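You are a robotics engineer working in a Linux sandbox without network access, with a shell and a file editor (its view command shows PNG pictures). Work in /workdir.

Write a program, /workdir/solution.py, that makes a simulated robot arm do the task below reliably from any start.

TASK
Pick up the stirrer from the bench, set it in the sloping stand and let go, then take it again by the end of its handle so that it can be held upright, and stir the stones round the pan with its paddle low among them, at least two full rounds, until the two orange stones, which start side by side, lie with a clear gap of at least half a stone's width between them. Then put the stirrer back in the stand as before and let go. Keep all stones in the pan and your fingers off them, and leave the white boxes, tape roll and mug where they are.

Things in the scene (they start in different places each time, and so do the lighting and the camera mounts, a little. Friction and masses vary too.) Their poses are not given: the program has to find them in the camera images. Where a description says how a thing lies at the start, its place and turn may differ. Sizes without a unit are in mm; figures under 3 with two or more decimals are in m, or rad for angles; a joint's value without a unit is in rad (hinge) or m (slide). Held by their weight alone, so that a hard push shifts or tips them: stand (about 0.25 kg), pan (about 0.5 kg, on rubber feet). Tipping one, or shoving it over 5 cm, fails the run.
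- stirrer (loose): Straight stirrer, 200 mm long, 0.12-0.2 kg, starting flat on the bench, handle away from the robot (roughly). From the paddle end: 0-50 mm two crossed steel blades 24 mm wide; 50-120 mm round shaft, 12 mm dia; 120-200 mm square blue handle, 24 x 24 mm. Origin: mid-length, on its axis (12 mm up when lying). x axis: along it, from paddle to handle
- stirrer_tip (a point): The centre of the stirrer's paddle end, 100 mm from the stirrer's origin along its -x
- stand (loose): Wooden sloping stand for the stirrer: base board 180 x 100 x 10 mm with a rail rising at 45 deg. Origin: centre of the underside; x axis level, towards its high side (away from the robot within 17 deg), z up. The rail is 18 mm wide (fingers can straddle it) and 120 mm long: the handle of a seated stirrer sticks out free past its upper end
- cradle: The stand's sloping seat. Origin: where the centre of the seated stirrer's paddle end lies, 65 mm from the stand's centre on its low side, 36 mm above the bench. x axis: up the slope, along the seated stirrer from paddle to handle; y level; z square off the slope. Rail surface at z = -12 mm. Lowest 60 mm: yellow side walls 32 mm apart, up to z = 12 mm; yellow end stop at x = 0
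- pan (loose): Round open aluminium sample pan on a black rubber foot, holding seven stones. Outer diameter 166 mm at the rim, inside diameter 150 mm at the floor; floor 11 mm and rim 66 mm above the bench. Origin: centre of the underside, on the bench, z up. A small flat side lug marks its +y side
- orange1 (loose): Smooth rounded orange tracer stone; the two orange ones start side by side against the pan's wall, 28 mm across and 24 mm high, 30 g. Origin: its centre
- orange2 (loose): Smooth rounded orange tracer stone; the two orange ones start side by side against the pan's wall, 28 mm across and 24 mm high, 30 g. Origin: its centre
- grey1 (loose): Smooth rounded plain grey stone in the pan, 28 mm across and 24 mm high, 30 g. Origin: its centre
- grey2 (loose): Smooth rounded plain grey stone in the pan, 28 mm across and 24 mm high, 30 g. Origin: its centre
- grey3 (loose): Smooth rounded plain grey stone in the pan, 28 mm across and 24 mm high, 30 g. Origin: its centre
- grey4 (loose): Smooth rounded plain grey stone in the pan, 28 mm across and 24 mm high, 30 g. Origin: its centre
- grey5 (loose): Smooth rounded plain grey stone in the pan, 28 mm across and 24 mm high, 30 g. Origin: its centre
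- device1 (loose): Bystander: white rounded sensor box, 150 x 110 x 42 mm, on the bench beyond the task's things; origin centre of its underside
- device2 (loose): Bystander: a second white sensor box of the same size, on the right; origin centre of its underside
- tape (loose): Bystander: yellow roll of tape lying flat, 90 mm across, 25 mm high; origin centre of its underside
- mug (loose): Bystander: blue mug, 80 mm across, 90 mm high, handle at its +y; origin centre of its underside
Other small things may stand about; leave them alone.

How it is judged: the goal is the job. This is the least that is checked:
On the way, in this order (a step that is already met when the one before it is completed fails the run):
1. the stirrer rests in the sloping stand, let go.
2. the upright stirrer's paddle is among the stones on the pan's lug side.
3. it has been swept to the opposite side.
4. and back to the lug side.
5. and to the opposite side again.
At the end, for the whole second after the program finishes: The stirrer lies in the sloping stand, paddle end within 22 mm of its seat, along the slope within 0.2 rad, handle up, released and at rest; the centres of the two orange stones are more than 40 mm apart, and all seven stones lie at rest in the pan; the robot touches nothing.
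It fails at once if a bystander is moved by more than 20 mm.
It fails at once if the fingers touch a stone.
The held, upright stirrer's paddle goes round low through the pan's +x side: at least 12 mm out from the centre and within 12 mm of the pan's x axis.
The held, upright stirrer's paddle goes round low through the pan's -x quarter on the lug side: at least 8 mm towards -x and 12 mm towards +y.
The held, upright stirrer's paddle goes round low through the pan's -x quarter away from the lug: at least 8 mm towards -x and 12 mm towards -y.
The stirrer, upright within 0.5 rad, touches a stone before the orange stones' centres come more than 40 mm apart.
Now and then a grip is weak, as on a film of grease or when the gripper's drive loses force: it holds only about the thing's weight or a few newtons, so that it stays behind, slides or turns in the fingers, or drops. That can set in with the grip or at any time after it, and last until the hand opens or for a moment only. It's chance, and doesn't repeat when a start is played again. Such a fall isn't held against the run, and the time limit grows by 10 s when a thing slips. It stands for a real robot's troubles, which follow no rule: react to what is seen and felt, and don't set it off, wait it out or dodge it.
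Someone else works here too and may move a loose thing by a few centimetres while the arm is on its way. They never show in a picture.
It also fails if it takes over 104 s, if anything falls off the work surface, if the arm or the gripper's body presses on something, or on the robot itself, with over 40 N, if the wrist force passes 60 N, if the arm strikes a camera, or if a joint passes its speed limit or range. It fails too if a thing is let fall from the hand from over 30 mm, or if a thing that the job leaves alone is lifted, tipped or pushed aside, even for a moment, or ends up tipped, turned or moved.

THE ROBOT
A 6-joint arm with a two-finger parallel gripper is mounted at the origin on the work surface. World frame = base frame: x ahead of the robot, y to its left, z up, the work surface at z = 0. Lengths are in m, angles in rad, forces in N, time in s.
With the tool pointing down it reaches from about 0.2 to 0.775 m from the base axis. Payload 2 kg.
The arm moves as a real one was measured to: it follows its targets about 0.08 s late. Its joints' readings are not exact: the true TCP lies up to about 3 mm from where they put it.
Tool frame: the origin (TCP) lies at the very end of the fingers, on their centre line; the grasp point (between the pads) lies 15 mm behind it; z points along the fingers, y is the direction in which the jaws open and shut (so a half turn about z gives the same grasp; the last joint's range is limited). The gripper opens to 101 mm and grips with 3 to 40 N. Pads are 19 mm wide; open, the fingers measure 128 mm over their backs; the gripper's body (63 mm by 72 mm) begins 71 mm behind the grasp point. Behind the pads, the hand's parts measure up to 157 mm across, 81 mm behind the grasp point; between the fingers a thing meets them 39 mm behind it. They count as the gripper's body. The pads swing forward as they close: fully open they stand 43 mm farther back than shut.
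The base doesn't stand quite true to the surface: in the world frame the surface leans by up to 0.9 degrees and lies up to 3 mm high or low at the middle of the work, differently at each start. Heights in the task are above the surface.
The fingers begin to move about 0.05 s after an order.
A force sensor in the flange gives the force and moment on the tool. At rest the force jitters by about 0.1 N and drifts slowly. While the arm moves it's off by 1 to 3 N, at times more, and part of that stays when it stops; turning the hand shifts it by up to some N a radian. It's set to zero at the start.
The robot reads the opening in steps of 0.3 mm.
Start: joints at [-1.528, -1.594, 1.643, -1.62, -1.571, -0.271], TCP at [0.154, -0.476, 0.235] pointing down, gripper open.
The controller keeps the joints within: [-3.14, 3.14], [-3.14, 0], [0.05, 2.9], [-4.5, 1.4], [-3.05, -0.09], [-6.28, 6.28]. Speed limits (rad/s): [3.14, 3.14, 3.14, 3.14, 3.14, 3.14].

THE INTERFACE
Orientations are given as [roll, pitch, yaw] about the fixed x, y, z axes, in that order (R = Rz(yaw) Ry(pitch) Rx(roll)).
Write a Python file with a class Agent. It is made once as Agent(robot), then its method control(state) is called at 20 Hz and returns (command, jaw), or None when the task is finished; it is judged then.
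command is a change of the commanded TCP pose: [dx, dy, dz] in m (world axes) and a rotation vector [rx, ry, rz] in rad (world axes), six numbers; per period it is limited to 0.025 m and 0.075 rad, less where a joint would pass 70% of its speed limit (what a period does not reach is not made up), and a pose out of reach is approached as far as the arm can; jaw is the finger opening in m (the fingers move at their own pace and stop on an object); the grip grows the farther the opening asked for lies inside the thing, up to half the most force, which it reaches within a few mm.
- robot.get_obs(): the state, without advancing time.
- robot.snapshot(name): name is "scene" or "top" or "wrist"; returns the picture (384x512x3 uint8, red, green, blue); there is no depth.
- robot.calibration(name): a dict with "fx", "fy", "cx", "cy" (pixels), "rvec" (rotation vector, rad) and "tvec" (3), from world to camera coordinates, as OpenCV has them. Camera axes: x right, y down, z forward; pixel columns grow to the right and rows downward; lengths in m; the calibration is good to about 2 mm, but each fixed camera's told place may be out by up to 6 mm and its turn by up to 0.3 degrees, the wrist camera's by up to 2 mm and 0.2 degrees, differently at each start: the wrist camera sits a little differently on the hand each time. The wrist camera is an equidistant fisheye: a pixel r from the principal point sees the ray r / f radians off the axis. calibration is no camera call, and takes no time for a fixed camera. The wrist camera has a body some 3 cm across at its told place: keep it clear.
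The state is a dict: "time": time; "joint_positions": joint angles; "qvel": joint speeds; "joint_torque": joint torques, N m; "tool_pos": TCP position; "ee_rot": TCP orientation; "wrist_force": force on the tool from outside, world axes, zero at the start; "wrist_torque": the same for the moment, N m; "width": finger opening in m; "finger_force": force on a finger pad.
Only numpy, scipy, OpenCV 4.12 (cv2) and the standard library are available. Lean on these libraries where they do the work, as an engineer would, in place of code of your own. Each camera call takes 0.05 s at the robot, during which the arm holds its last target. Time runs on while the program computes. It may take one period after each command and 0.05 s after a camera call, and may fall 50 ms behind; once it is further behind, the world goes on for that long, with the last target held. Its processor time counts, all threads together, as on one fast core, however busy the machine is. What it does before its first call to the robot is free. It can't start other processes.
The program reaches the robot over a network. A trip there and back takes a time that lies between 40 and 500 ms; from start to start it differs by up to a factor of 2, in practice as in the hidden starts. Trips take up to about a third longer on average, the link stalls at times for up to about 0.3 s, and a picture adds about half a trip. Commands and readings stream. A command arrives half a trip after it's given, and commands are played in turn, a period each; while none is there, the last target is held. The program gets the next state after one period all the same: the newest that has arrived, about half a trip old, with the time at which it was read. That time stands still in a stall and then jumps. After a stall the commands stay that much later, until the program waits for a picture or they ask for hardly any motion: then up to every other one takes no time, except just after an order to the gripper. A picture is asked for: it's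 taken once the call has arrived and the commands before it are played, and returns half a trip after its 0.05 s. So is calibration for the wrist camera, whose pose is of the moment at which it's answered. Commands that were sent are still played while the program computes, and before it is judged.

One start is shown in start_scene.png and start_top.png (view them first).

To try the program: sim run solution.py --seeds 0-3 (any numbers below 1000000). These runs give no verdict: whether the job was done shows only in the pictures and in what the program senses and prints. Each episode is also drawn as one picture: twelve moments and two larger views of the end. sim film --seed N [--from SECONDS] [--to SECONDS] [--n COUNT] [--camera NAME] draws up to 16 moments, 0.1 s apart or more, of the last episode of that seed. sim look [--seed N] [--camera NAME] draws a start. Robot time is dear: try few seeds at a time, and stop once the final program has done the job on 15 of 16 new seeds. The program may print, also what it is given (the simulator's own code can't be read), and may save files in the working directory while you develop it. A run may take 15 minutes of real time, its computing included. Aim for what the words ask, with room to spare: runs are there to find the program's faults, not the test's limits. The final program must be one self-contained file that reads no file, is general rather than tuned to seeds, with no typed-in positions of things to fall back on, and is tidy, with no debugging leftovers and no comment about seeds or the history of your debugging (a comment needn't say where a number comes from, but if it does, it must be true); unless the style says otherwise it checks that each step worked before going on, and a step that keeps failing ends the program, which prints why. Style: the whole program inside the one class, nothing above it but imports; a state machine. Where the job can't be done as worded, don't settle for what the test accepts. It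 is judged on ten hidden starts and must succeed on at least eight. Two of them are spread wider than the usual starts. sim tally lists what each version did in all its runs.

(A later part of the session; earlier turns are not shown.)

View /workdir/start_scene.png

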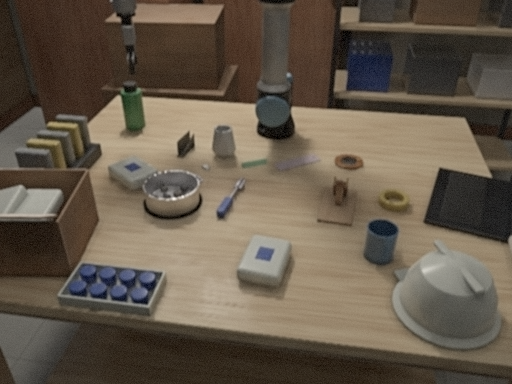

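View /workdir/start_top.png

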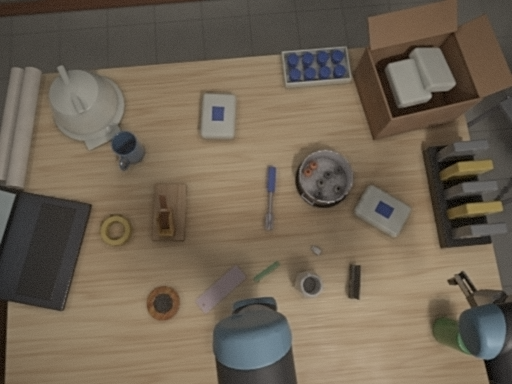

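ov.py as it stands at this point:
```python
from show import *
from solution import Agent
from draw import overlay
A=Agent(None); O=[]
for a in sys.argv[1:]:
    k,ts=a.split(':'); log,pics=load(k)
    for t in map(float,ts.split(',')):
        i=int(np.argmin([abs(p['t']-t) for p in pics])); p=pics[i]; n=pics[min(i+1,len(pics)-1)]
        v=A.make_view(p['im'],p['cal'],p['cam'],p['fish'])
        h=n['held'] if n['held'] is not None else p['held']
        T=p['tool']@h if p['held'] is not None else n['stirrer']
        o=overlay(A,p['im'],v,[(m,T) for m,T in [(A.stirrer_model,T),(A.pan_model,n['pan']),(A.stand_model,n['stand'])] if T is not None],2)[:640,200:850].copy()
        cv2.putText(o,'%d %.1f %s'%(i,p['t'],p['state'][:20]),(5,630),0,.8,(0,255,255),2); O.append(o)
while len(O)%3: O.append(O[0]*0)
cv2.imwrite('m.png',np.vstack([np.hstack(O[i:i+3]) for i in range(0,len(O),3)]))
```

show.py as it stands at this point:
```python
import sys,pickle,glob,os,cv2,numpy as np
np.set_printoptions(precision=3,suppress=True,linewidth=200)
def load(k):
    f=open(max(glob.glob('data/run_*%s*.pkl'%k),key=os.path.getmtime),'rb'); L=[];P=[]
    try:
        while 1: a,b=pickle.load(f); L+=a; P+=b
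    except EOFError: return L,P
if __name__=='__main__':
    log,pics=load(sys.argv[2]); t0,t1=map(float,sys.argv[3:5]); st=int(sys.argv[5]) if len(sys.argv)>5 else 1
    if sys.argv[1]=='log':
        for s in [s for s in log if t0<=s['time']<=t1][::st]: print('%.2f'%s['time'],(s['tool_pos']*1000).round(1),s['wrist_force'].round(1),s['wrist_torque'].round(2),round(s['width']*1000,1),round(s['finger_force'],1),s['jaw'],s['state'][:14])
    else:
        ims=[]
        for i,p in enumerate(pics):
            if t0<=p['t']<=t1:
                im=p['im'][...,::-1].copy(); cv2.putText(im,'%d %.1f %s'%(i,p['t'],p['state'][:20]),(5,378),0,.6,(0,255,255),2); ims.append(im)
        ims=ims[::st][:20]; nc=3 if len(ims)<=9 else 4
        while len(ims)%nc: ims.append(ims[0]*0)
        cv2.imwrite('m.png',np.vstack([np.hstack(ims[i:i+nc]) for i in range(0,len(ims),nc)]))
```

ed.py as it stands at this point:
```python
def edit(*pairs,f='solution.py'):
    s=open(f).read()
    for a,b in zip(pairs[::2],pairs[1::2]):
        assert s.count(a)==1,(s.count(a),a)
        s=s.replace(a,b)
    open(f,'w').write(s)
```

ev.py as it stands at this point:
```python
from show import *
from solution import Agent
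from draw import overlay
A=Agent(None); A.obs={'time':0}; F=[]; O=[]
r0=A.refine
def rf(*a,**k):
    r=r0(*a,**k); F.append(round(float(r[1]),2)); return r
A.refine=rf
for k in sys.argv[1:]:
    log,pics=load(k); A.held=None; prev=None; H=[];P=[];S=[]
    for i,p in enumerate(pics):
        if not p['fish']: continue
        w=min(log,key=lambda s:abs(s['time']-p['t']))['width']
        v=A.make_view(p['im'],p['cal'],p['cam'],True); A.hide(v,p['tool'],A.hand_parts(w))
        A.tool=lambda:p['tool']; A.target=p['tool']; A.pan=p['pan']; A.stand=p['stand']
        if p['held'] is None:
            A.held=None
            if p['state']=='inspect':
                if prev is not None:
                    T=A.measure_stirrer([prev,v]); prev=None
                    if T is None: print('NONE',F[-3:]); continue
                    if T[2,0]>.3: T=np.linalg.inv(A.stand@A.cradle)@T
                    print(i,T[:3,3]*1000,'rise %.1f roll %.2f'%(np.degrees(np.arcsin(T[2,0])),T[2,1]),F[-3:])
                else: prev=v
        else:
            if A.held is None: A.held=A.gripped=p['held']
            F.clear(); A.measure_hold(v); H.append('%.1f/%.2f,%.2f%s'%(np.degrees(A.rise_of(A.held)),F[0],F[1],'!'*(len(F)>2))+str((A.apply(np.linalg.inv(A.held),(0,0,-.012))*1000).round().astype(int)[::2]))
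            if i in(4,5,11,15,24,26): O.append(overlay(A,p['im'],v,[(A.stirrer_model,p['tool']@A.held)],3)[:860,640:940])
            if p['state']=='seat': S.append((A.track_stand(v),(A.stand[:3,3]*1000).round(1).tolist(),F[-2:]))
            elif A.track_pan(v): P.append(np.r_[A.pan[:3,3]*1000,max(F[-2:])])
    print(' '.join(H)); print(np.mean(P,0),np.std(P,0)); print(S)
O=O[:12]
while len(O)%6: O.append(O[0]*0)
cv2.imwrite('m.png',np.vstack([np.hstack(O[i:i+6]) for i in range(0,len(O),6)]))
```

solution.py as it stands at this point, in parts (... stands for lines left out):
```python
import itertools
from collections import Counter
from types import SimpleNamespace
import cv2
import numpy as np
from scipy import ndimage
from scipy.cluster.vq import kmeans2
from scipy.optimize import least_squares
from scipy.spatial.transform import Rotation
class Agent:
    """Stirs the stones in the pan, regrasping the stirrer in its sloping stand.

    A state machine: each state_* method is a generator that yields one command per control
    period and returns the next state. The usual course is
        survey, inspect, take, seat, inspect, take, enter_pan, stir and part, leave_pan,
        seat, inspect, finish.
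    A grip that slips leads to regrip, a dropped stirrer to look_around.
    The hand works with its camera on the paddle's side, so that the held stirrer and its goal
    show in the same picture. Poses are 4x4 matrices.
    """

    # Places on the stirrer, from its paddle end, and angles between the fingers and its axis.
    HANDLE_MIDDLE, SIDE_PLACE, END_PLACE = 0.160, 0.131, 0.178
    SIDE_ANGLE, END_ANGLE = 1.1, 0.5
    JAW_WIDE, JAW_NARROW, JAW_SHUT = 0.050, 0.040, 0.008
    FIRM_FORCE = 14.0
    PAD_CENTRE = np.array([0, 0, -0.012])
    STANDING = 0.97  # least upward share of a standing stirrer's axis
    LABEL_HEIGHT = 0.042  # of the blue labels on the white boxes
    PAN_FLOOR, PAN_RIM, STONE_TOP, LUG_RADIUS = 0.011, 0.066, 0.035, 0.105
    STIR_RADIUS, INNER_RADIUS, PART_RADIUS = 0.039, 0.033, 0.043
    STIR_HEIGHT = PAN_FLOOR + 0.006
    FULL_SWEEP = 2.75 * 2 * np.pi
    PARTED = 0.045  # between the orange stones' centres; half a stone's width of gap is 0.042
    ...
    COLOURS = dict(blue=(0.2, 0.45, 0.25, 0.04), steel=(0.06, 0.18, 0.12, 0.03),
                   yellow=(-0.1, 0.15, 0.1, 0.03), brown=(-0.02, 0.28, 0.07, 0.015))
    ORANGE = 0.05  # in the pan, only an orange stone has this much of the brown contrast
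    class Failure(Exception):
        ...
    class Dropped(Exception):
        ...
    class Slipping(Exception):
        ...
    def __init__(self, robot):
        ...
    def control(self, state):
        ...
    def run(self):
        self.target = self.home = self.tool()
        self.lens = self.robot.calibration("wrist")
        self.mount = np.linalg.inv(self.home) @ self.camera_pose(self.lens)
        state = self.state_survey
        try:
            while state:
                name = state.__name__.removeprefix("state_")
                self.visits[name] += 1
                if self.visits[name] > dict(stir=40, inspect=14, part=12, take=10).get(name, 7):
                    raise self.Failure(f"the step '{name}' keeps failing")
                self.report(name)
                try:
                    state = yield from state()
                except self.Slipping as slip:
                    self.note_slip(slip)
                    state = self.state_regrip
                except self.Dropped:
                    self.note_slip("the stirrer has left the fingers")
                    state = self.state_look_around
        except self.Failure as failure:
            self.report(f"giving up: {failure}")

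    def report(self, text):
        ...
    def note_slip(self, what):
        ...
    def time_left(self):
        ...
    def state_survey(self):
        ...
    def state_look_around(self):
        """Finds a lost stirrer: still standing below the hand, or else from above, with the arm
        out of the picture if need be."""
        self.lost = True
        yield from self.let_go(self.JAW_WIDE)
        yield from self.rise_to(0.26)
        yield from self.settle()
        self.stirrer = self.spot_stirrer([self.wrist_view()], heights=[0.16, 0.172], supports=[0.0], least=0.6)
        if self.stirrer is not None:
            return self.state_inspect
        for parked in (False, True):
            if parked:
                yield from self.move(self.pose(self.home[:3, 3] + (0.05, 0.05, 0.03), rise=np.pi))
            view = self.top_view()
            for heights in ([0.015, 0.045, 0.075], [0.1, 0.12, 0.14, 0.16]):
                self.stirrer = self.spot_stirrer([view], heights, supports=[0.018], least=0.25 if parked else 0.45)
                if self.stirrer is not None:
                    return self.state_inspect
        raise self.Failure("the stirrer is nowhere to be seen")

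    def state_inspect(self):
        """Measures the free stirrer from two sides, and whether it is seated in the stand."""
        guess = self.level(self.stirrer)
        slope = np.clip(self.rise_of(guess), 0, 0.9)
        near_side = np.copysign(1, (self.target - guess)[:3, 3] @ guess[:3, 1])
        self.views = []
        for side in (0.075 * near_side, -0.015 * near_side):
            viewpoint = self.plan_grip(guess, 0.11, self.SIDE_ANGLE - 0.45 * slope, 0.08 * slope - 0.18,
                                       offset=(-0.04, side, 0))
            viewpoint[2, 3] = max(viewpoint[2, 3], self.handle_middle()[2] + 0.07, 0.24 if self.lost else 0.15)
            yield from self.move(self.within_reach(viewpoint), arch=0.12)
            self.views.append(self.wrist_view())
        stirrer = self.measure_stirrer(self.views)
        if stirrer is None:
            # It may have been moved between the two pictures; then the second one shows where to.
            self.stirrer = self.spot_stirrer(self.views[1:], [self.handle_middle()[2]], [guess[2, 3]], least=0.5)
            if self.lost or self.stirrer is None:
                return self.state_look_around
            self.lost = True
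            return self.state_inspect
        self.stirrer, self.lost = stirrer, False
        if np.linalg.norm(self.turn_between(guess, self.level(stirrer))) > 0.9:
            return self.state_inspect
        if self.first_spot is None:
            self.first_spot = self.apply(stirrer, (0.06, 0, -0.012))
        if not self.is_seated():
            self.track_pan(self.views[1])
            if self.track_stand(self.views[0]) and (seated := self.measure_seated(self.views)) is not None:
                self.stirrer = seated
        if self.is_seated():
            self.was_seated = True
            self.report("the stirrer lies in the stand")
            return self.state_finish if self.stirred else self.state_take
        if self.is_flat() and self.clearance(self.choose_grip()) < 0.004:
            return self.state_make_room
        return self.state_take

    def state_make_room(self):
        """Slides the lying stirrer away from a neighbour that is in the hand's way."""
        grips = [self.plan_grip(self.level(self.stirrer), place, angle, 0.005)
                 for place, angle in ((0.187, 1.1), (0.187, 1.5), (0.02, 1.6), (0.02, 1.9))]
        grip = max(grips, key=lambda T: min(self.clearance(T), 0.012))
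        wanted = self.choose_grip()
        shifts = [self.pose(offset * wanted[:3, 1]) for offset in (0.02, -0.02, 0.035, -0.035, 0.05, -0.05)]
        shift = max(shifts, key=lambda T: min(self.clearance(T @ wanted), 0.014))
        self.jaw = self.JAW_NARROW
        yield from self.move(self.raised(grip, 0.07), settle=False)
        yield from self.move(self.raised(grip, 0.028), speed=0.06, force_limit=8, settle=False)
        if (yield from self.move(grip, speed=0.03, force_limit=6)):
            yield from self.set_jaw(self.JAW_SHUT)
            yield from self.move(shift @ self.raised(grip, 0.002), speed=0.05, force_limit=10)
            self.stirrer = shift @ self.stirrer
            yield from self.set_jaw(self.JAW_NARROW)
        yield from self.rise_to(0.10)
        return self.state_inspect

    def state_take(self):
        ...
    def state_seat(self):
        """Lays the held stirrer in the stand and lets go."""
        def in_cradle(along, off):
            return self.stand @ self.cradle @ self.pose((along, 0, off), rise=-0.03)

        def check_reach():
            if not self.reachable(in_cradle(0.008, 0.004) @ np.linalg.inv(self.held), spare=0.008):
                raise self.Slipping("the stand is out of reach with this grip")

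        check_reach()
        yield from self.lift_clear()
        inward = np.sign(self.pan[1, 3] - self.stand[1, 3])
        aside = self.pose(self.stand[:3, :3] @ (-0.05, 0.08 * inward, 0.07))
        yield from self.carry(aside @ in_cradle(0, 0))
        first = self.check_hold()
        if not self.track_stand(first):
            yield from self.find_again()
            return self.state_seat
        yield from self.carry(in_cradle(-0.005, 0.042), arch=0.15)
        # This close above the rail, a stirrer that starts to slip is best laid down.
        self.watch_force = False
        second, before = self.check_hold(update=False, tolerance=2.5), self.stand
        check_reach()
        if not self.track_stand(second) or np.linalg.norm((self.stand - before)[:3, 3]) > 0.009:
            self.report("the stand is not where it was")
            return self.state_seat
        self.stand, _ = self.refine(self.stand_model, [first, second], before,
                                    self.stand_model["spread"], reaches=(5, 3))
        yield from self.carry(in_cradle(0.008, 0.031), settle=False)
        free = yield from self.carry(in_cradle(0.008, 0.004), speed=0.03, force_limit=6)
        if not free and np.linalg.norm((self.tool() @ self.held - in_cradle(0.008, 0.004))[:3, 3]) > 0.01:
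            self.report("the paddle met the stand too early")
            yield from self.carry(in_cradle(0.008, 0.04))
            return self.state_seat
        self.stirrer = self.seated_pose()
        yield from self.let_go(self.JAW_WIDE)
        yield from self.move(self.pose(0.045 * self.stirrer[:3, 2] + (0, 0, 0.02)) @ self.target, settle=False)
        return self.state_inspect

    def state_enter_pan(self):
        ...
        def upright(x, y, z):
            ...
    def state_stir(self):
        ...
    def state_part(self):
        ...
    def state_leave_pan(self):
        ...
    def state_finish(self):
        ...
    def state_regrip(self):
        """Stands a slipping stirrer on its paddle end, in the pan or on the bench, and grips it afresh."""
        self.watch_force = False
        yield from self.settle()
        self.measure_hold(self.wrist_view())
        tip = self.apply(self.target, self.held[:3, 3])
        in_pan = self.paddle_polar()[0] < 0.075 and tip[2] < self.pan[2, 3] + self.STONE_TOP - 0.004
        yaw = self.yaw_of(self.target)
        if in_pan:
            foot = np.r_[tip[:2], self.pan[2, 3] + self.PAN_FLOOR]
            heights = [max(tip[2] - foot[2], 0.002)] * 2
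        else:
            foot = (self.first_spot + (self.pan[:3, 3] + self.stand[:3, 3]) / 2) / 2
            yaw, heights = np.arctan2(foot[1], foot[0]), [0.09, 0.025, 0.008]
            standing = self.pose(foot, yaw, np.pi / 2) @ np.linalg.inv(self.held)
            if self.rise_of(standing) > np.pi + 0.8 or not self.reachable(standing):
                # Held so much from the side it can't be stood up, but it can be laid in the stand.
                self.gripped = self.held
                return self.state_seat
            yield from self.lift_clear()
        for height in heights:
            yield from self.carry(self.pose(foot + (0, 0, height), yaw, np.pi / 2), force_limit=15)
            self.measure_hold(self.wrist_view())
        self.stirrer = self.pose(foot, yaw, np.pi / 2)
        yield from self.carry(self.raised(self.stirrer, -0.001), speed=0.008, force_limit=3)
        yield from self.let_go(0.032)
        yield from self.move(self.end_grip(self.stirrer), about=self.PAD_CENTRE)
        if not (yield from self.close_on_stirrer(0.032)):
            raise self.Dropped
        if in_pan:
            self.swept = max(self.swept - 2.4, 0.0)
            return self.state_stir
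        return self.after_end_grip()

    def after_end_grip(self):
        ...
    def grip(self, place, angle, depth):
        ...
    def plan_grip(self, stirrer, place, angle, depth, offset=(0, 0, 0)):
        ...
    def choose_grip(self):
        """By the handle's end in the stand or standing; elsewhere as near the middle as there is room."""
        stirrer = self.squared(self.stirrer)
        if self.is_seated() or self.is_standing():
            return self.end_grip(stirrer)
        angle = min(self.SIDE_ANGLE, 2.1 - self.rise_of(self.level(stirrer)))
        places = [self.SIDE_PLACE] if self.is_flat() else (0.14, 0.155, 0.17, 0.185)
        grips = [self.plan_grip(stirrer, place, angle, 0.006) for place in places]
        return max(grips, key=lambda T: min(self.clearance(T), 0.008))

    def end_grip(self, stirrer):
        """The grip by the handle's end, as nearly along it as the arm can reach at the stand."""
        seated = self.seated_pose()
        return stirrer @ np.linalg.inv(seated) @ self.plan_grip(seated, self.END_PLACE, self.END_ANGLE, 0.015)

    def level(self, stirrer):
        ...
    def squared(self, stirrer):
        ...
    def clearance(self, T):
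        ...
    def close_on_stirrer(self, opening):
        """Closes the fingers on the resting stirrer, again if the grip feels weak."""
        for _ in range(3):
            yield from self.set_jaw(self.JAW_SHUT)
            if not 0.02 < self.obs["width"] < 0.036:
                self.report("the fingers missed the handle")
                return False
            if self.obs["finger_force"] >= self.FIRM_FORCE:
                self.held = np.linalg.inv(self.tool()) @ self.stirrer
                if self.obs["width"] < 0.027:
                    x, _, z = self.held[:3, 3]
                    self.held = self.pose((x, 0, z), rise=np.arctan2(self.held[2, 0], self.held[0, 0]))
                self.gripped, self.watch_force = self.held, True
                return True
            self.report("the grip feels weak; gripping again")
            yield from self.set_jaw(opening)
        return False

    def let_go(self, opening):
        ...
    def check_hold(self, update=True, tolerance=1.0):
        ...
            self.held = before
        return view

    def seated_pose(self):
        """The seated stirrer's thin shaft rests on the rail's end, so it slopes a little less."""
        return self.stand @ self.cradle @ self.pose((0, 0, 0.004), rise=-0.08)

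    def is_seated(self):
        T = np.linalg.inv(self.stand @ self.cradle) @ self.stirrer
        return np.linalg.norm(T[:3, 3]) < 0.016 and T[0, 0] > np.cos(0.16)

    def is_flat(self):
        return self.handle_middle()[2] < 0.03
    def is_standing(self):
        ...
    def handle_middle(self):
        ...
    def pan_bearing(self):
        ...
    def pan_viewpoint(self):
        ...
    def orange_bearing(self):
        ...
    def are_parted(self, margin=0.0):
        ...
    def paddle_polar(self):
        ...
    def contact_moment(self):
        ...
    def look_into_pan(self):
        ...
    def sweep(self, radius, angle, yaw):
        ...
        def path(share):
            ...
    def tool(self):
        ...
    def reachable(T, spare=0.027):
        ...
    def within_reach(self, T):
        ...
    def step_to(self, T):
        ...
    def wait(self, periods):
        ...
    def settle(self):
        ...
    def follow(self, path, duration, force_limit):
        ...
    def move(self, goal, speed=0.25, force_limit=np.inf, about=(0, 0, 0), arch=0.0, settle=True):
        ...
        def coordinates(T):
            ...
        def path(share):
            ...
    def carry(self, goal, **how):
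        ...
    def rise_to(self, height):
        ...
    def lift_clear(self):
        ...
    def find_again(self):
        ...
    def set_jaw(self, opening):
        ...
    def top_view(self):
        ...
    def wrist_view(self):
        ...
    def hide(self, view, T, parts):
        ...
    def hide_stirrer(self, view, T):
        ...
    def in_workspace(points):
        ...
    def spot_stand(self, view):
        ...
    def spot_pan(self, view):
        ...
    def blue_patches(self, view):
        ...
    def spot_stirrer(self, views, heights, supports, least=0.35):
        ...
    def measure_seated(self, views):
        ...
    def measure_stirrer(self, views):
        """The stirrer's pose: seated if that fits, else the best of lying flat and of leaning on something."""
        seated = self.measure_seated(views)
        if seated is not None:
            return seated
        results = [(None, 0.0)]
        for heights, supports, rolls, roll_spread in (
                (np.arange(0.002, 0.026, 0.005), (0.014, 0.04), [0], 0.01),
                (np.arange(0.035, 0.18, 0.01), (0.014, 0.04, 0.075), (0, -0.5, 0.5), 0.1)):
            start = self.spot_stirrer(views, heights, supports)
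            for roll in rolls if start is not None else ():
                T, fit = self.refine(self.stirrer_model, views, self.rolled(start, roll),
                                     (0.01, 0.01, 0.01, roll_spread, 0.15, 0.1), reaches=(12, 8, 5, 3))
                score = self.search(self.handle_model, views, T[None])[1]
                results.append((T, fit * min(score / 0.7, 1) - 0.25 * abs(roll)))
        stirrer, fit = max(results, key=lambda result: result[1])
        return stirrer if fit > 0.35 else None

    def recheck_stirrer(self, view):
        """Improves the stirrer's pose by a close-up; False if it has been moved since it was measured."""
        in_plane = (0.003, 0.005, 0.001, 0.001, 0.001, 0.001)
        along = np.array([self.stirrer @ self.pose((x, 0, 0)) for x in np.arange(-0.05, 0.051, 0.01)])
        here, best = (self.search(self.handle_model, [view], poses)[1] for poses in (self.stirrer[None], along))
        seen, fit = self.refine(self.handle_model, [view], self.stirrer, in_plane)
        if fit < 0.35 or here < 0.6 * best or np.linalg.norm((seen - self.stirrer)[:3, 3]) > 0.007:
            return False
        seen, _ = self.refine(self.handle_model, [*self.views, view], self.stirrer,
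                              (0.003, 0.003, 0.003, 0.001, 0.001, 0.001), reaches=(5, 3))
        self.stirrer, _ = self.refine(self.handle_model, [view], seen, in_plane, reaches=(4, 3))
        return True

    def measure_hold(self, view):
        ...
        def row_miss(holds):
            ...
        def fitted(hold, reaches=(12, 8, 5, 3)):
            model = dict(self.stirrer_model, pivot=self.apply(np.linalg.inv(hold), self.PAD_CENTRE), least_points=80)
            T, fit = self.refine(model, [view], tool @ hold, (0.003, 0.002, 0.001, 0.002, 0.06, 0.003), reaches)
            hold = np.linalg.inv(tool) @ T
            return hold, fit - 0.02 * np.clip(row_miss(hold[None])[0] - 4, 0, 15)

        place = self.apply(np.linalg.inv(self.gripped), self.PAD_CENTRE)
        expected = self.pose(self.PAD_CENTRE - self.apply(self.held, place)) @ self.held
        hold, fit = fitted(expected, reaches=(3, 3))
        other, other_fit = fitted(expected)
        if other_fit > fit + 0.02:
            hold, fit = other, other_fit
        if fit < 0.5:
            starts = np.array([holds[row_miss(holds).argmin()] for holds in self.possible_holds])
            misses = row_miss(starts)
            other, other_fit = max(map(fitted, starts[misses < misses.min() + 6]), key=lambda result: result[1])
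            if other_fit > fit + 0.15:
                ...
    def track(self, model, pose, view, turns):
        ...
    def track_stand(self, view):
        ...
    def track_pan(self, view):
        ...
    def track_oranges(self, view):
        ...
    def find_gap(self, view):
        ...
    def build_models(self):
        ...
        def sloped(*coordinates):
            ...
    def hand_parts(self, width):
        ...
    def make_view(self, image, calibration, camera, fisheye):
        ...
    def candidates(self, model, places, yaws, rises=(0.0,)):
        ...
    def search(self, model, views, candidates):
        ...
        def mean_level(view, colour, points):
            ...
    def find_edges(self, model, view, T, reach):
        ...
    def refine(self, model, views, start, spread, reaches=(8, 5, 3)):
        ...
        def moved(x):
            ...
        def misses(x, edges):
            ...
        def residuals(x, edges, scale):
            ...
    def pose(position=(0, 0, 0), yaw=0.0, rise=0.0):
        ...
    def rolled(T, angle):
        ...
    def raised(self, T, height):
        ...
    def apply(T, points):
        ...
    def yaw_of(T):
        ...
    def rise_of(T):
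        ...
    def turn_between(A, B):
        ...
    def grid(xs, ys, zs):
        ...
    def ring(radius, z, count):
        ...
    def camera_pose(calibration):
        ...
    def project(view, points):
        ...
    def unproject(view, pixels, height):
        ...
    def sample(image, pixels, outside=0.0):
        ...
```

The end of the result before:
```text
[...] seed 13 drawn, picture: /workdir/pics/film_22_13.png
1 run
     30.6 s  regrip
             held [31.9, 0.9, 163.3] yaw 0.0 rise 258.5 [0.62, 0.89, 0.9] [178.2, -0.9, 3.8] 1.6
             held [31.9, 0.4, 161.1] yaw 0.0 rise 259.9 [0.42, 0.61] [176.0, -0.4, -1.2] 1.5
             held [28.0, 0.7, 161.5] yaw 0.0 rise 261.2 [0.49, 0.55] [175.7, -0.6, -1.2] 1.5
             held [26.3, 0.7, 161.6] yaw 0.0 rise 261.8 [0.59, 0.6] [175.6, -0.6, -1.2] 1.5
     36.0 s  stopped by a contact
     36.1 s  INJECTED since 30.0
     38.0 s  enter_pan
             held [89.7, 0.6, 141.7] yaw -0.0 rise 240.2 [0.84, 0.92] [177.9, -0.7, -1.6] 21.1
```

```bash
cd /workdir; grep -A150 1807978055 all.txt | sed -n '/47.0 s/,/95.0 s/p' | grep -v ' pan \['; python3 ov.py 1807978055:41.3,45.8,47,48.4,51.1,54.4,59.5,65.1,74;  python3 show.py log 1807978055 49.5 78 20; python3 show.py log 1997285463 34.6 37 4
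```

View /workdir/m.png

View /workdir/pics/film_21_14.png

```text
     47.0 s  take
             held [112.0, -2.8, 76.1] yaw 0.0 rise 216.2 [0.31, 0.32, 0.38] [142.4, 2.9, 5.1] 17.0
     51.1 s  seat
             held [62.9, -1.3, 106.9] yaw 0.0 rise 242.0 [0.4, 0.39, 0.3] [134.5, 1.4, 0.2] 16.9
     54.4 s  slip: turned by 0.45 rad, slid by 10 mm
     54.4 s  regrip
             held [63.0, -0.7, 116.2] yaw 0.0 rise 241.8 [0.55, 0.45] [142.8, 0.8, 5.0] 17.0
             held [61.2, -1.0, 117.0] yaw 0.0 rise 242.6 [0.52, 0.45] [142.8, 1.1, 5.0] 17.0
             held [60.3, 0.1, 118.1] yaw 0.0 rise 243.1 [0.31, 0.31, 0.24] [143.3, 0.1, 5.0] 17.0
             held [61.4, -1.6, 116.0] yaw 0.0 rise 242.4 [0.41, 0.35, 0.36] [141.9, 1.8, 5.0] 17.0
     61.2 s  stopped by a contact
     62.9 s  enter_pan
             held [83.2, 0.7, 143.1] yaw 0.0 rise 242.2 [0.66, 0.66] [176.0, -0.5, -1.4] 18.3
     65.1 s  orange stones 35 mm apart
             held [84.5, 0.6, 142.7] yaw 0.0 rise 241.8 [0.75, 0.75] [176.3, -0.3, -1.3] 18.2
     69.0 s  stir
             held [84.7, 0.3, 142.6] yaw 0.0 rise 241.7 [0.75, 0.72] [176.3, -0.1, -1.4] 18.2
     69.3 s  orange stones 28 mm apart
     70.1 s  stir
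             held [87.0, 0.5, 141.4] yaw 0.1 rise 240.9 [0.69, 0.72] [176.4, -0.2, -1.3] 18.2
     70.5 s  orange stones 30 mm apart
     71.9 s  stir
             held [86.2, 0.6, 141.2] yaw 0.1 rise 241.1 [0.65, 0.6] [175.8, -0.2, -1.3] 18.1
     72.2 s  orange stones 31 mm apart
     73.7 s  stir
             held [160.0, 0.7, 27.6] yaw 0.0 rise 195.3 [0.45, 0.39, 0.31] [164.8, -0.7, -4.0] 18.1
     74.0 s  slip: turned by 0.80 rad, slid by 11 mm
     74.0 s  regrip
             held [159.9, 0.7, 27.6] yaw 0.0 rise 195.3 [0.44, 0.36, 0.36] [164.7, -0.7, -4.0] 18.1
     74.8 s  seat
             held [92.9, 1.0, 137.1] yaw 0.0 rise 239.4 [0.37, 0.38, 0.38] [175.6, -0.9, -4.0] 17.2
     77.5 s  slip: turned by 0.77 rad, slid by 11 mm
     77.5 s  regrip
             held [106.8, 0.8, 130.6] yaw 0.0 rise 231.9 [0.29, 0.38, 0.38] [178.1, -0.7, 4.1] 17.3
             held [92.5, -0.3, 142.0] yaw 0.1 rise 237.7 [0.51, 0.48, 0.25] [179.6, 0.6, 4.0] 18.8
             held [91.2, -0.6, 142.8] yaw 0.0 rise 238.2 [0.64, 0.61, 0.49] [179.6, 0.8, 4.0] 18.7
             held [91.5, -0.7, 142.5] yaw 0.0 rise 238.1 [0.6, 0.58, 0.52] [179.6, 0.9, 4.0] 18.7
     86.2 s  enter_pan
             held [29.2, -2.4, 160.5] yaw 0.0 rise 259.1 [0.56, 0.96, 0.96] [174.9, 2.4, 3.9] 19.0
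     88.4 s  slip: turned by 0.31 rad, slid by 6 mm
     88.4 s  regrip
             held [29.9, -2.5, 156.4] yaw 0.0 rise 260.2 [0.28, 0.76] [171.1, 2.5, -0.6] 19.0
             held [21.2, -3.2, 157.1] yaw 0.0 rise 263.0 [0.28, 0.61] [170.4, 3.2, -0.4] 19.0
             held [21.6, -3.1, 156.9] yaw 0.0 rise 262.9 [0.33, 0.64] [170.3, 3.2, -0.7] 19.0
             held [23.1, -3.0, 156.7] yaw 0.0 rise 262.5 [0.3, 0.63] [170.3, 3.1, -0.7] 19.7
     95.0 s  the fingers missed the handle
49.54 [412.4 263.3 150.8] [ 0.4 -2.1  2. ] [-0.69  0.61  0.04] 50.0 0.0 0.05 take
50.54 [415.5 266.5 149.5] [ 0.5 -2.  -1.8] [-0.95  0.89  0.04] 25.3 17.0 0.008 take
52.45 [415.6 266.5 218.4] [ 0.5 -1.7 -0.1] [-0.8   0.79  0.06] 25.3 17.0 0.008 seat
53.45 [515.1  62.3 207.3] [ 0.2 -2.4 -0.7] [-0.08  0.67  0.08] 25.3 17.0 0.008 seat
55.58 [ 567.6 -105.4  194.2] [ 0.2 -3.4 -2.1] [0.16 0.29 0.1 ] 25.3 17.0 0.008 regrip
56.58 [535.3 -12.4 224.4] [ 0.6 -3.4 -0.8] [0.15 0.75 0.14] 25.3 17.1 0.008 regrip
57.83 [503.1  63.9 202.5] [ 0.  -2.8  0.1] [-0.11  1.1   0.14] 25.3 17.1 0.008 regrip
60.60 [502.8  63.1 139.8] [ 0.7 -2.4 -0.2] [-0.14  1.11  0.1 ] 25.3 17.0 0.008 regrip
61.60 [503.1  63.7 136.4] [ 1.1 -2.7  1.8] [-0.1   0.85  0.1 ] 32.1 0.0 0.032 stopped by a c
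62.60 [509.8  63.8 164.6] [ 0.7 -2.6  2.7] [-0.01  0.57  0.14] 27.0 18.5 0.008 stopped by a c
63.60 [509.7  63.8 254.5] [ 0.1 -3.6 -1.1] [-0.12  1.08  0.09] 27.0 18.2 0.008 enter_pan
64.60 [508.3 129.6 264.6] [ 1.1 -3.  -1.5] [-0.09  0.37  0.09] 27.0 18.4 0.008 enter_pan
65.96 [477.6 181.9 259.4] [ 0.9 -2.7 -0.6] [-0.29  0.59  0.08] 27.0 18.3 0.008 orange stones 
67.27 [452.1 206.5 212.2] [ 0.9 -1.8 -1.5] [-0.58  1.05  0.08] 27.0 18.2 0.008 orange stones 
68.27 [452.2 206.5 195.4] [ 1.  -2.2 -0.4] [-0.54  0.99  0.08] 27.0 18.2 0.008 orange stones 
69.58 [452.2 206.5 181.1] [ 0.9 -2.   0.4] [-0.56  1.02  0.07] 27.0 18.2 0.008 orange stones 
70.88 [486.4 230.  182.1] [ 0.1 -3.3 -1.3] [-0.57  1.    0.07] 27.0 18.2 0.008 orange stones 
71.88 [459.2 287.3 181.6] [ 1.4 -2.1 -0.2] [-0.57  1.11  0.12] 27.0 18.0 0.008 orange stones 
73.19 [419.3 269.  181.6] [ 1.9 -2.3 -0.1] [-0.72  0.58 -0.04] 27.0 18.5 0.008 orange stones 
75.48 [417.4 229.1 186.7] [ 0.8 -2.1 -2.4] [-0.45  0.94  0.08] 27.0 18.1 0.008 seat
76.48 [513.   61.4 202.2] [-0.4  0.9 -0.3] [1.18 1.71 0.61] 25.8 18.7 0.008 seat
35.01 [ 680.2 -379.1  240. ] [ 0.6  0.7 -0. ] [-0.1  -0.05 -0.  ] 50.0 0.0 0.04 take
35.21 [ 680.  -379.   239.1] [ 0.5  0.6 -0. ] [-0.1  -0.06 -0.02] 42.9 0.0 0.04 take
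35.41 [ 677.8 -377.4  223.3] [0.5 1.5 1.4] [-0.12 -0.08 -0.01] 40.0 0.0 0.04 take
35.61 [ 672.5 -373.9  186.8] [-0.1  0.8  1.9] [-0.25 -0.12  0.  ] 40.0 0.0 0.04 take
35.81 [ 665.4 -369.4  138.9] [0.5 0.5 1.2] [-0.42 -0.17 -0.02] 40.0 0.0 0.04 take
```

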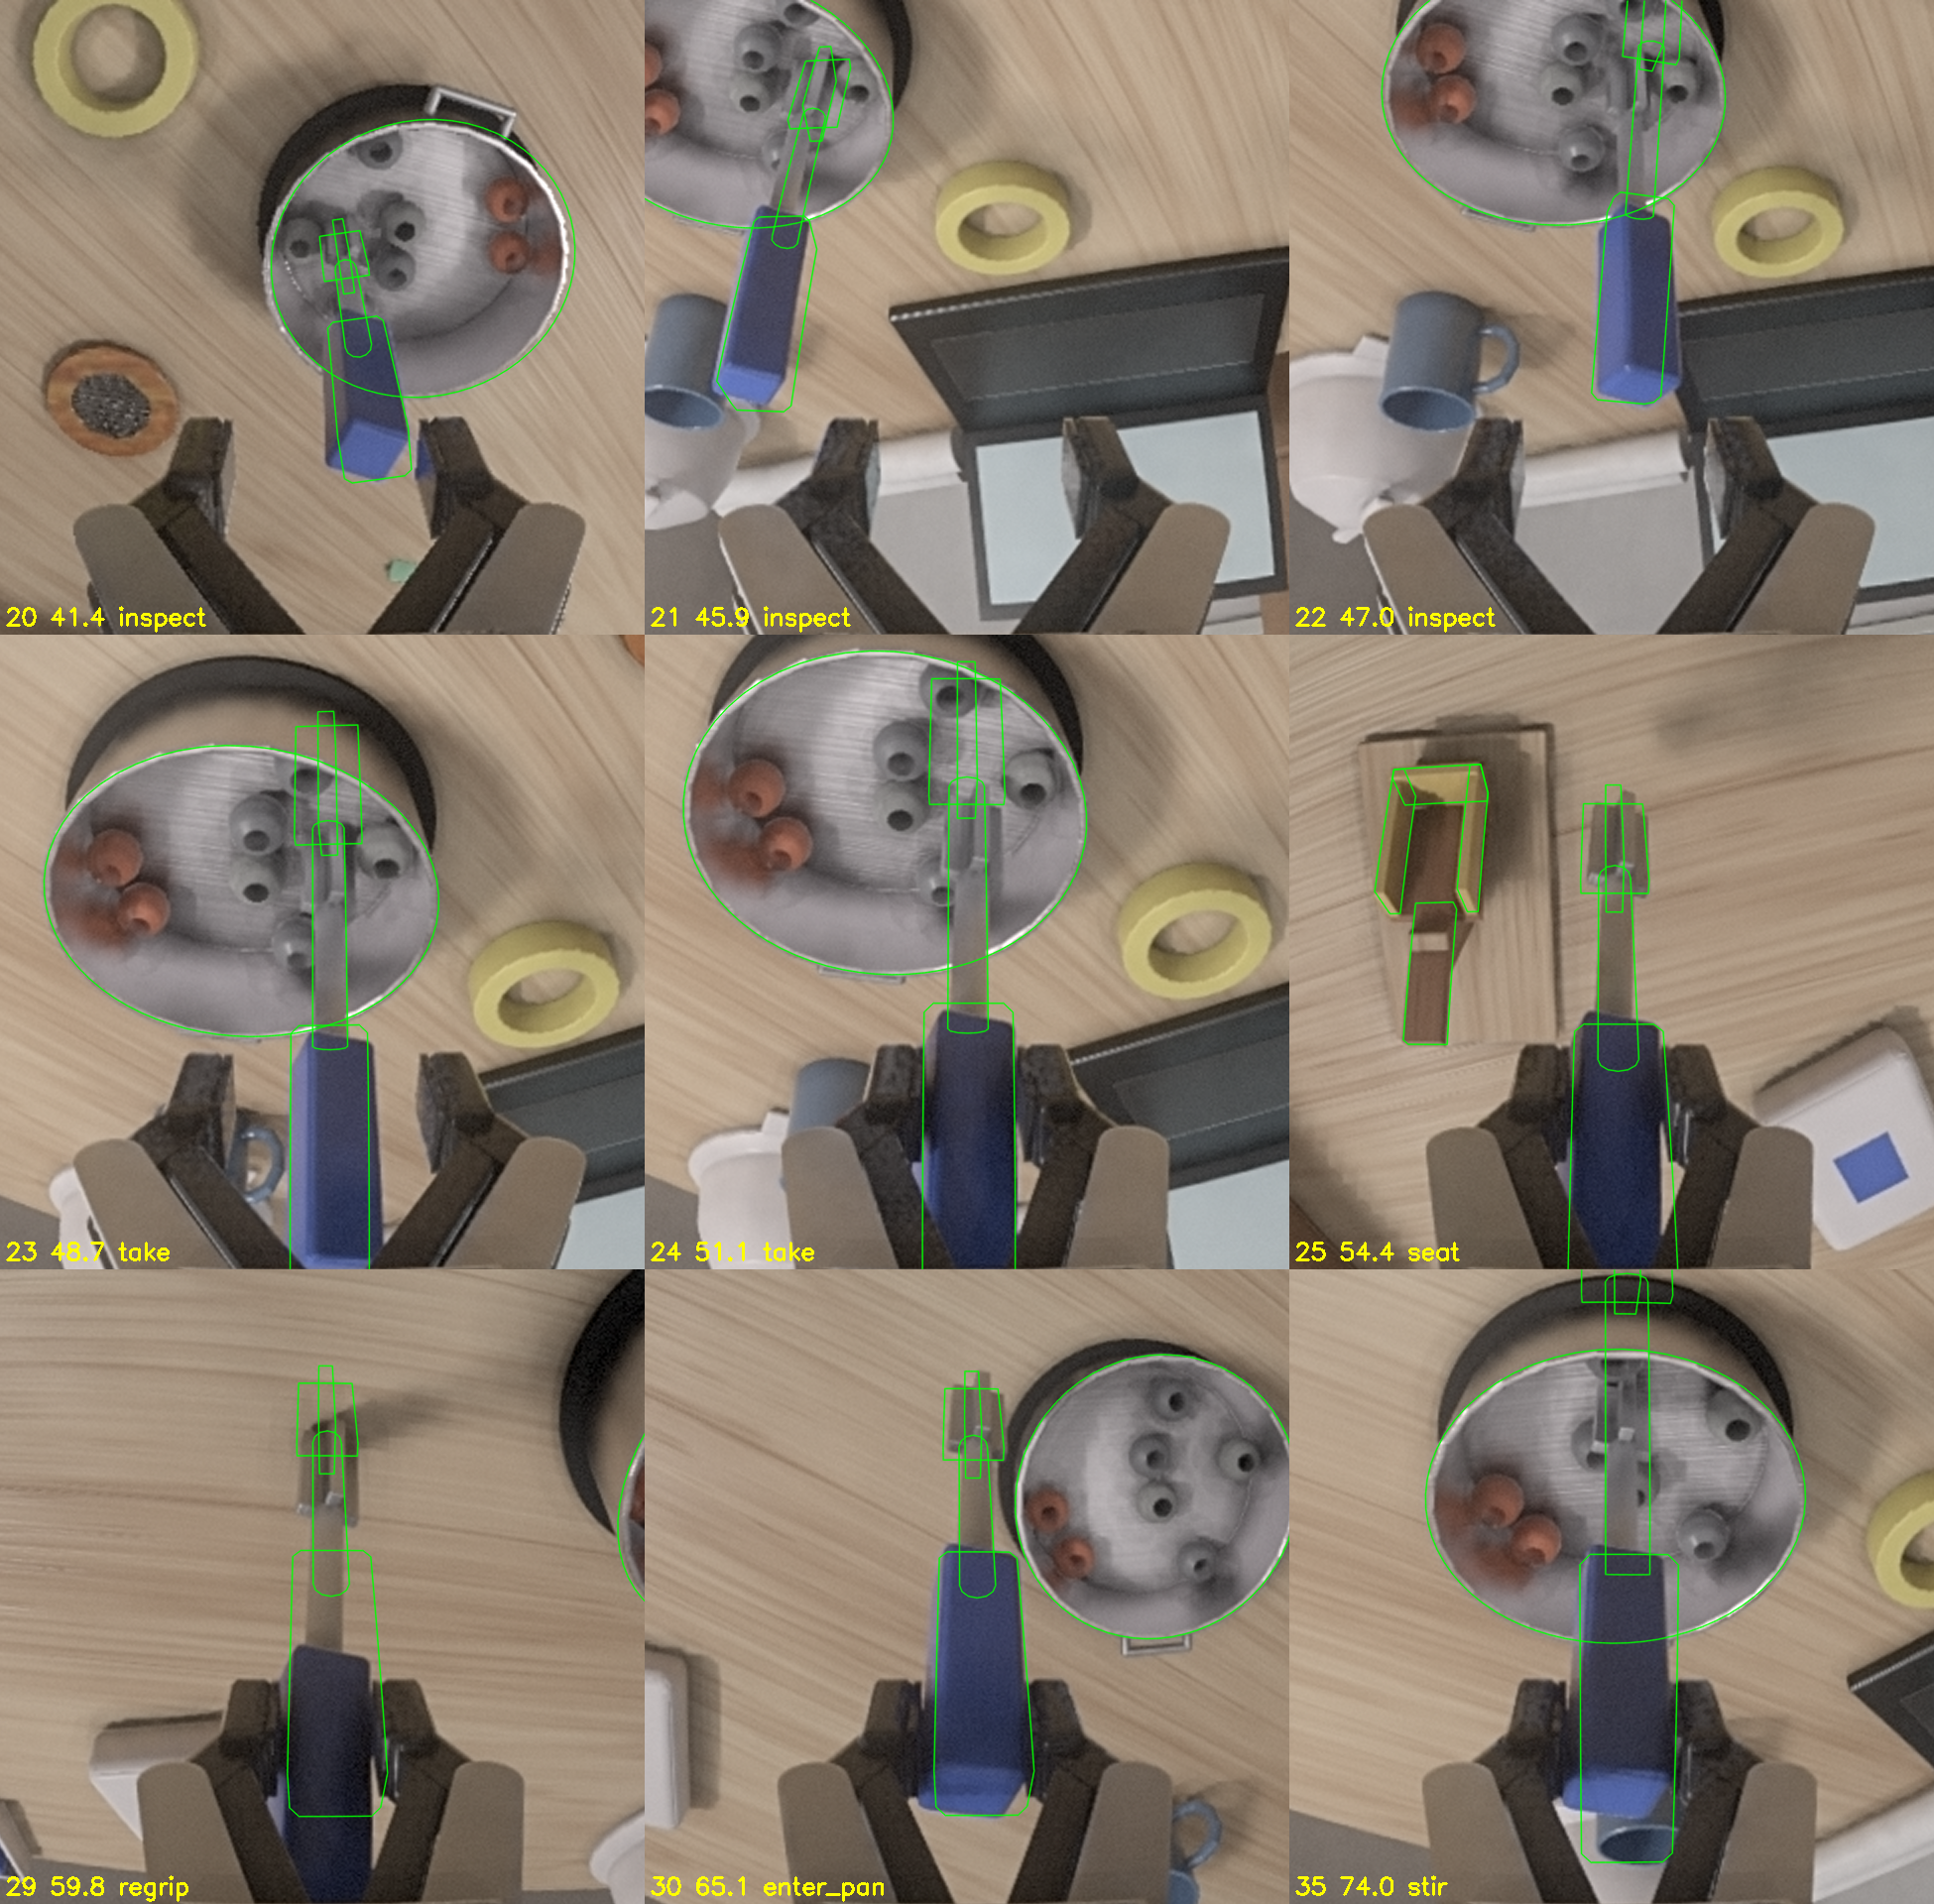

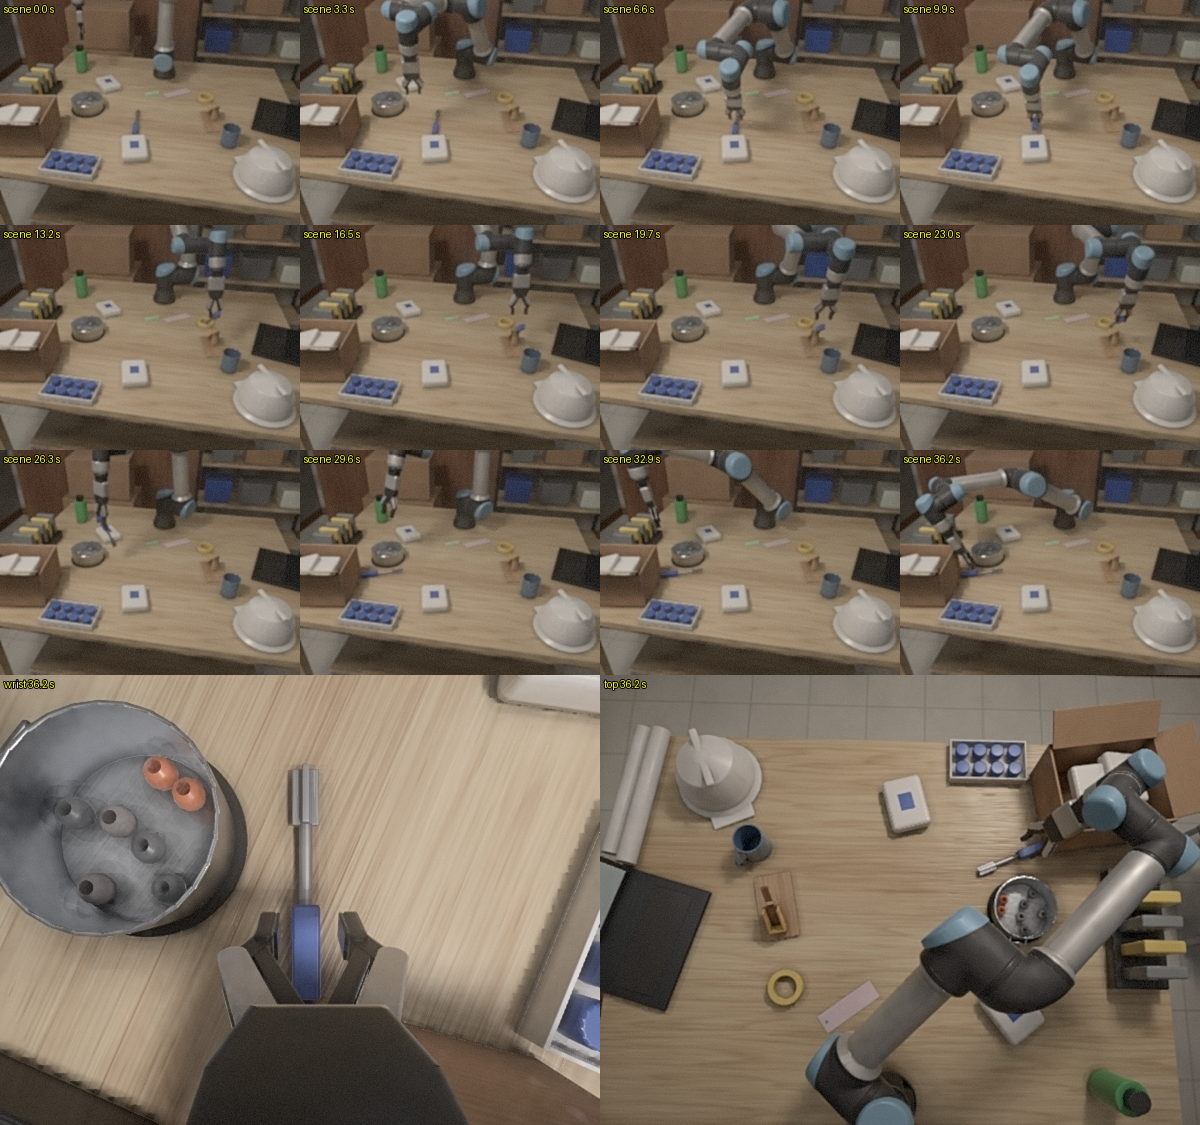

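```bash
cd /workdir; python3 show.py log 921761756 47.1 49.8 2; python3 - <<'E'
from ed import edit
s=open('solution.py').read()
def between(a,b): i=s.index(a); return s[i:s.index(b,i)]
edit(
'''        angle = min(self.SIDE_ANGLE, 2.1 - self.rise_of(self.level(stirrer)))
''','''        angle = self.side_angle(self.level(stirrer))
''',
'''    def end_grip(self, stirrer):''','''    def side_angle(self, stirrer):
        """The hand leans towards the handle's end, unless that takes it out over unknown clutter."""
        rise = self.rise_of(stirrer)
        if self.first_spot is not None:
            hand = self.apply(stirrer, (0.2, 0, 0))
            if np.linalg.norm((hand - self.first_spot)[:2]) > 0.21:
                return np.clip(1.55 - rise, 0.7, 1.55)
        return np.clip(1.55 - rise, 0.7, self.SIDE_ANGLE)

    def end_grip(self, stirrer):''',
'self.SIDE_ANGLE - 0.45 * slope, 0.08 * slope - 0.18,\n                                       offset=','self.side_angle(guess), 0.08 * slope - 0.18, offset=',
'''        grips = [self.plan_grip(self.level(self.stirrer), place, angle, 0.005)
                 for place, angle in ((0.187, 1.1), (0.187, 1.5), (0.02, 1.6), (0.02, 1.9))]''','''        stirrer = self.level(self.stirrer)
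        grips = [self.plan_grip(stirrer, place, angle, 0.005)
                 for place, angle in ((0.187, self.side_angle(stirrer)), (0.187, 1.55), (0.02, 1.6), (0.02, 1.9))]''',
between('''        inward = np.sign(self.pan[1, 3] - self.stand[1, 3])
        aside''','        first = self.check_hold()'),'''        yield from self.move(self.stand_viewpoint(), about=self.held[:3, 3])
''',
'''    def is_seated(self):''','''    def stand_viewpoint(self):
        """A tool pose, turned as for seating, that shows the whole cradle beside the held stirrer."""
        inward = np.sign(self.pan[1, 3] - self.stand[1, 3])
        T = self.seated_pose() @ np.linalg.inv(self.held)
        T[:3, 3] = self.apply(self.stand, self.stand_model["pivot"])
        T = T @ self.pose((-0.05, 0.08 * inward, -0.06 - self.held[2, 3]))
        too_low = max(0.11 - (T @ self.held)[2, 3], 0)
        return self.within_reach(T @ self.pose((0, 0, too_low / T[2, 2])))

    def is_seated(self):''',
between('        results = [(None, 0.0)]','        return stirrer if fit > 0.35'),'''        results = [(None, 0.0)]
        for heights, supports, rolls, roll_spread in (
                (np.arange(0.002, 0.026, 0.005), (0.014, 0.04), [0], 0.01),
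                (np.arange(0.035, 0.17, 0.01), (0.014, 0.04, 0.075), (0, -0.4, 0.4, 0.8), 0.1),
                (np.arange(0.155, 0.18, 0.004), [-0.01], (0, -0.4, 0.4, 0.8), 0.1)):
            start = self.spot_stirrer(views, heights, supports, least=0.3)
            for roll in rolls if start is not None else ():
                T, fit = self.refine(self.stirrer_model, views, self.rolled(start, roll),
                                     (0.01, 0.01, 0.01, roll_spread, 0.15, 0.1), reaches=(12, 8, 5, 3))
                results.append((T, fit * min(self.search(self.handle_model, views, T[None])[1] / 0.6, 1)))
            stirrer, fit = max(results, key=lambda result: result[1])
            if fit > 0.65:
                break
''',
'else the best of lying flat and of leaning on something.','else the best of lying flat, leaning and standing.',
'heights=[0.16, 0.172], supports=[0.0], least=0.6)','heights=[0.16, 0.172], supports=[0.0], least=0.4)',
'''        seen, _ = self.refine(self.handle_model, [*self.views, view], self.stirrer,
                              (0.003, 0.003, 0.003, 0.001, 0.001, 0.001), reaches=(5, 3))
''','''        roll_spread = 0.001 if self.is_flat() or self.is_seated() else 0.1
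        seen, _ = self.refine(self.handle_model, [*self.views, view], self.stirrer,
                              (0.003, 0.003, 0.003, roll_spread, 0.001, 0.001), reaches=(5, 3))
''',
'if other_fit > fit + 0.15:','if other_fit > max(fit + 0.15, 0.5 if fit > 0.25 else 0):',
'''            T, fit = self.refine(model, [view], tool @ hold, (0.003, 0.002, 0.001, 0.002, 0.06, 0.003), reaches)
''','''            roll_spread = 0.1 if self.obs["width"] > 0.0248 else 0.002  # a handle caught askew keeps the jaws apart
            T, fit = self.refine(model, [view], tool @ hold, (0.003, 0.002, 0.001, roll_spread, 0.06, 0.003), reaches)
''',
between('''                self.held = np.linalg.inv(self.tool()) @ self.stirrer''','                self.gripped, self.watch_force'),'''                T = np.linalg.inv(self.tool()) @ self.stirrer
                self.held = self.pose((T[0, 3], 0, T[2, 3]), rise=np.arctan2(T[2, 0], T[0, 0]))
''',
'self.let_go(0.032)','self.let_go(self.JAW_NARROW)','close_on_stirrer(0.032)','close_on_stirrer(self.JAW_NARROW)',
)
from show import *
from solution import Agent
A=Agent(None); log,pics=load('1807978055'); p=[p for p in pics if p['state']=='look_around'][0]
v=A.make_view(p['im'],p['cal'],p['cam'],True); A.hide(v,p['tool'],A.hand_parts(.05)); T=A.spot_stirrer([v],[.16,.172],[0],0); print(T[:3,3],A.search(A.stirrer_model,[v],T[None])[1])
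E
sed -i 's/if T\[2,0\]>.3:/if .3<T[2,0]<.8:/' ev.py; python3 ev.py 1807978055 1997285463 2039003341 921761756| grep -v True
```

```text
47.11 [505.7 212.3 145.2] [ 5.4  0.9 -0.7] [-0.08 -0.68  0.04] 50.0 0.0 0.008 take
47.21 [505.8 212.3 145. ] [ 5.   1.1 -0.7] [-0.09 -0.67  0.06] 50.0 0.0 0.008 take
47.31 [505.8 212.3 145.1] [ 5.   1.2 -1. ] [-0.08 -0.66  0.06] 38.6 0.0 0.008 take
47.42 [505.8 212.3 145.1] [5.2 0.8 0.5] [-0.37 -0.62  0.17] 25.0 0.7 0.008 take
47.51 [505.9 212.4 145.2] [5.8 1.3 0.2] [-0.01 -0.67  0.03] 23.6 21.8 0.008 take
47.61 [505.9 212.3 145.1] [ 5.1  0.9 -0.6] [-0.15 -0.63  0.07] 23.9 12.5 0.008 take
47.71 [505.9 212.3 145.1] [ 5.3  1.1 -0.3] [-0.11 -0.66  0.06] 23.9 4.1 0.05 slip: the grip
47.81 [505.9 212.3 145.1] [ 5.1  1.  -0.4] [-0.12 -0.67  0.06] 23.9 4.0 0.05 slip: the grip
47.91 [505.8 212.3 145.1] [ 5.1  0.9 -0.2] [-0.09 -0.65  0.04] 29.0 0.0 0.05 slip: the grip
48.02 [505.8 212.3 145.1] [5.3 0.8 0.1] [-0.07 -0.65  0.07] 42.6 0.0 0.05 slip: the grip
48.11 [505.9 212.3 145.1] [ 5.3  0.9 -0.5] [-0.07 -0.67  0.05] 50.0 0.0 0.008 slip: the grip
48.21 [505.8 212.3 145.1] [ 5.4  1.1 -0.3] [-0.07 -0.66  0.05] 50.0 0.0 0.008 slip: the grip
48.31 [505.9 212.3 145.1] [ 5.4  0.9 -0.4] [-0.07 -0.69  0.05] 44.9 0.0 0.008 slip: the grip
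48.41 [505.8 212.3 145.1] [ 4.9  0.9 -0.3] [-0.07 -0.68  0.06] 32.4 0.0 0.008 slip: the grip
48.51 [505.9 212.3 145.1] [5.6 0.9 0.9] [-0.08 -0.64  0.08] 23.6 21.2 0.008 slip: the grip
48.61 [505.9 212.3 145.1] [5.6 1.  0.5] [-0.08 -0.67  0.06] 23.6 21.2 0.008 slip: the grip
48.72 [505.9 212.3 145.1] [ 5.8  0.8 -0.4] [-0.1  -0.71  0.05] 23.9 6.5 0.05 slip: the grip
48.82 [505.9 212.3 145.1] [ 5.5  0.9 -0.1] [-0.09 -0.7   0.05] 23.9 5.9 0.05 slip: the grip
48.91 [505.9 212.3 145.1] [ 5.2  0.8 -0.5] [-0.08 -0.66  0.05] 29.0 0.0 0.05 slip: the grip
49.02 [505.8 212.3 145.1] [ 5.4  0.9 -0.3] [-0.08 -0.65  0.06] 42.6 0.0 0.05 slip: the grip
49.11 [505.9 212.3 145.1] [ 5.3  1.  -0.4] [-0.06 -0.68  0.06] 50.0 0.0 0.008 slip: the grip
49.21 [505.8 212.3 145.1] [ 5.5  0.8 -0.5] [-0.08 -0.65  0.04] 50.0 0.0 0.008 slip: the grip
49.31 [505.9 212.3 145.1] [ 5.2  1.  -0.3] [-0.08 -0.66  0.05] 46.0 0.0 0.008 slip: the grip
49.41 [505.8 212.3 145.1] [ 5.2  1.  -0.5] [-0.08 -0.66  0.04] 33.2 0.0 0.008 slip: the grip
49.51 [505.9 212.3 145.1] [5.5 1.1 0.7] [-0.1  -0.56  0.07] 23.6 21.3 0.008 slip: the grip
49.61 [505.9 212.3 145.1] [5.7 1.  0.3] [-0.1  -0.65  0.05] 23.6 21.2 0.008 slip: the grip
49.71 [505.9 212.3 145.1] [5.5 1.  0.3] [-0.11 -0.64  0.06] 23.6 21.2 0.008 slip: the grip
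[0.425 0.276 0.012] 0.5128513
2 [443.084  94.127  11.539] rise 0.8 roll 0.00 [0.0, 0.95]
Traceback (most recent call last):
  File "/workdir/ev.py", line 27, in <module>
    F.clear(); A.measure_hold(v); H.append('%.1f/%.2f,%.2f%s'%(np.degrees(A.rise_of(A.held)),F[0],F[1],'!'*(len(F)>2))+str((A.apply(np.linalg.inv(A.held),(0,0,-.012))*1000).round().astype(int)[::2]))
               ~~~~~~~~~~~~~~^^^
  File "/workdir/solution.py", line 807, in measure_hold
    if self.obs["finger_force"] < 0.3:
       ~~~~~~~~^^^^^^^^^^^^^^^^
KeyError: 'finger_force'
```

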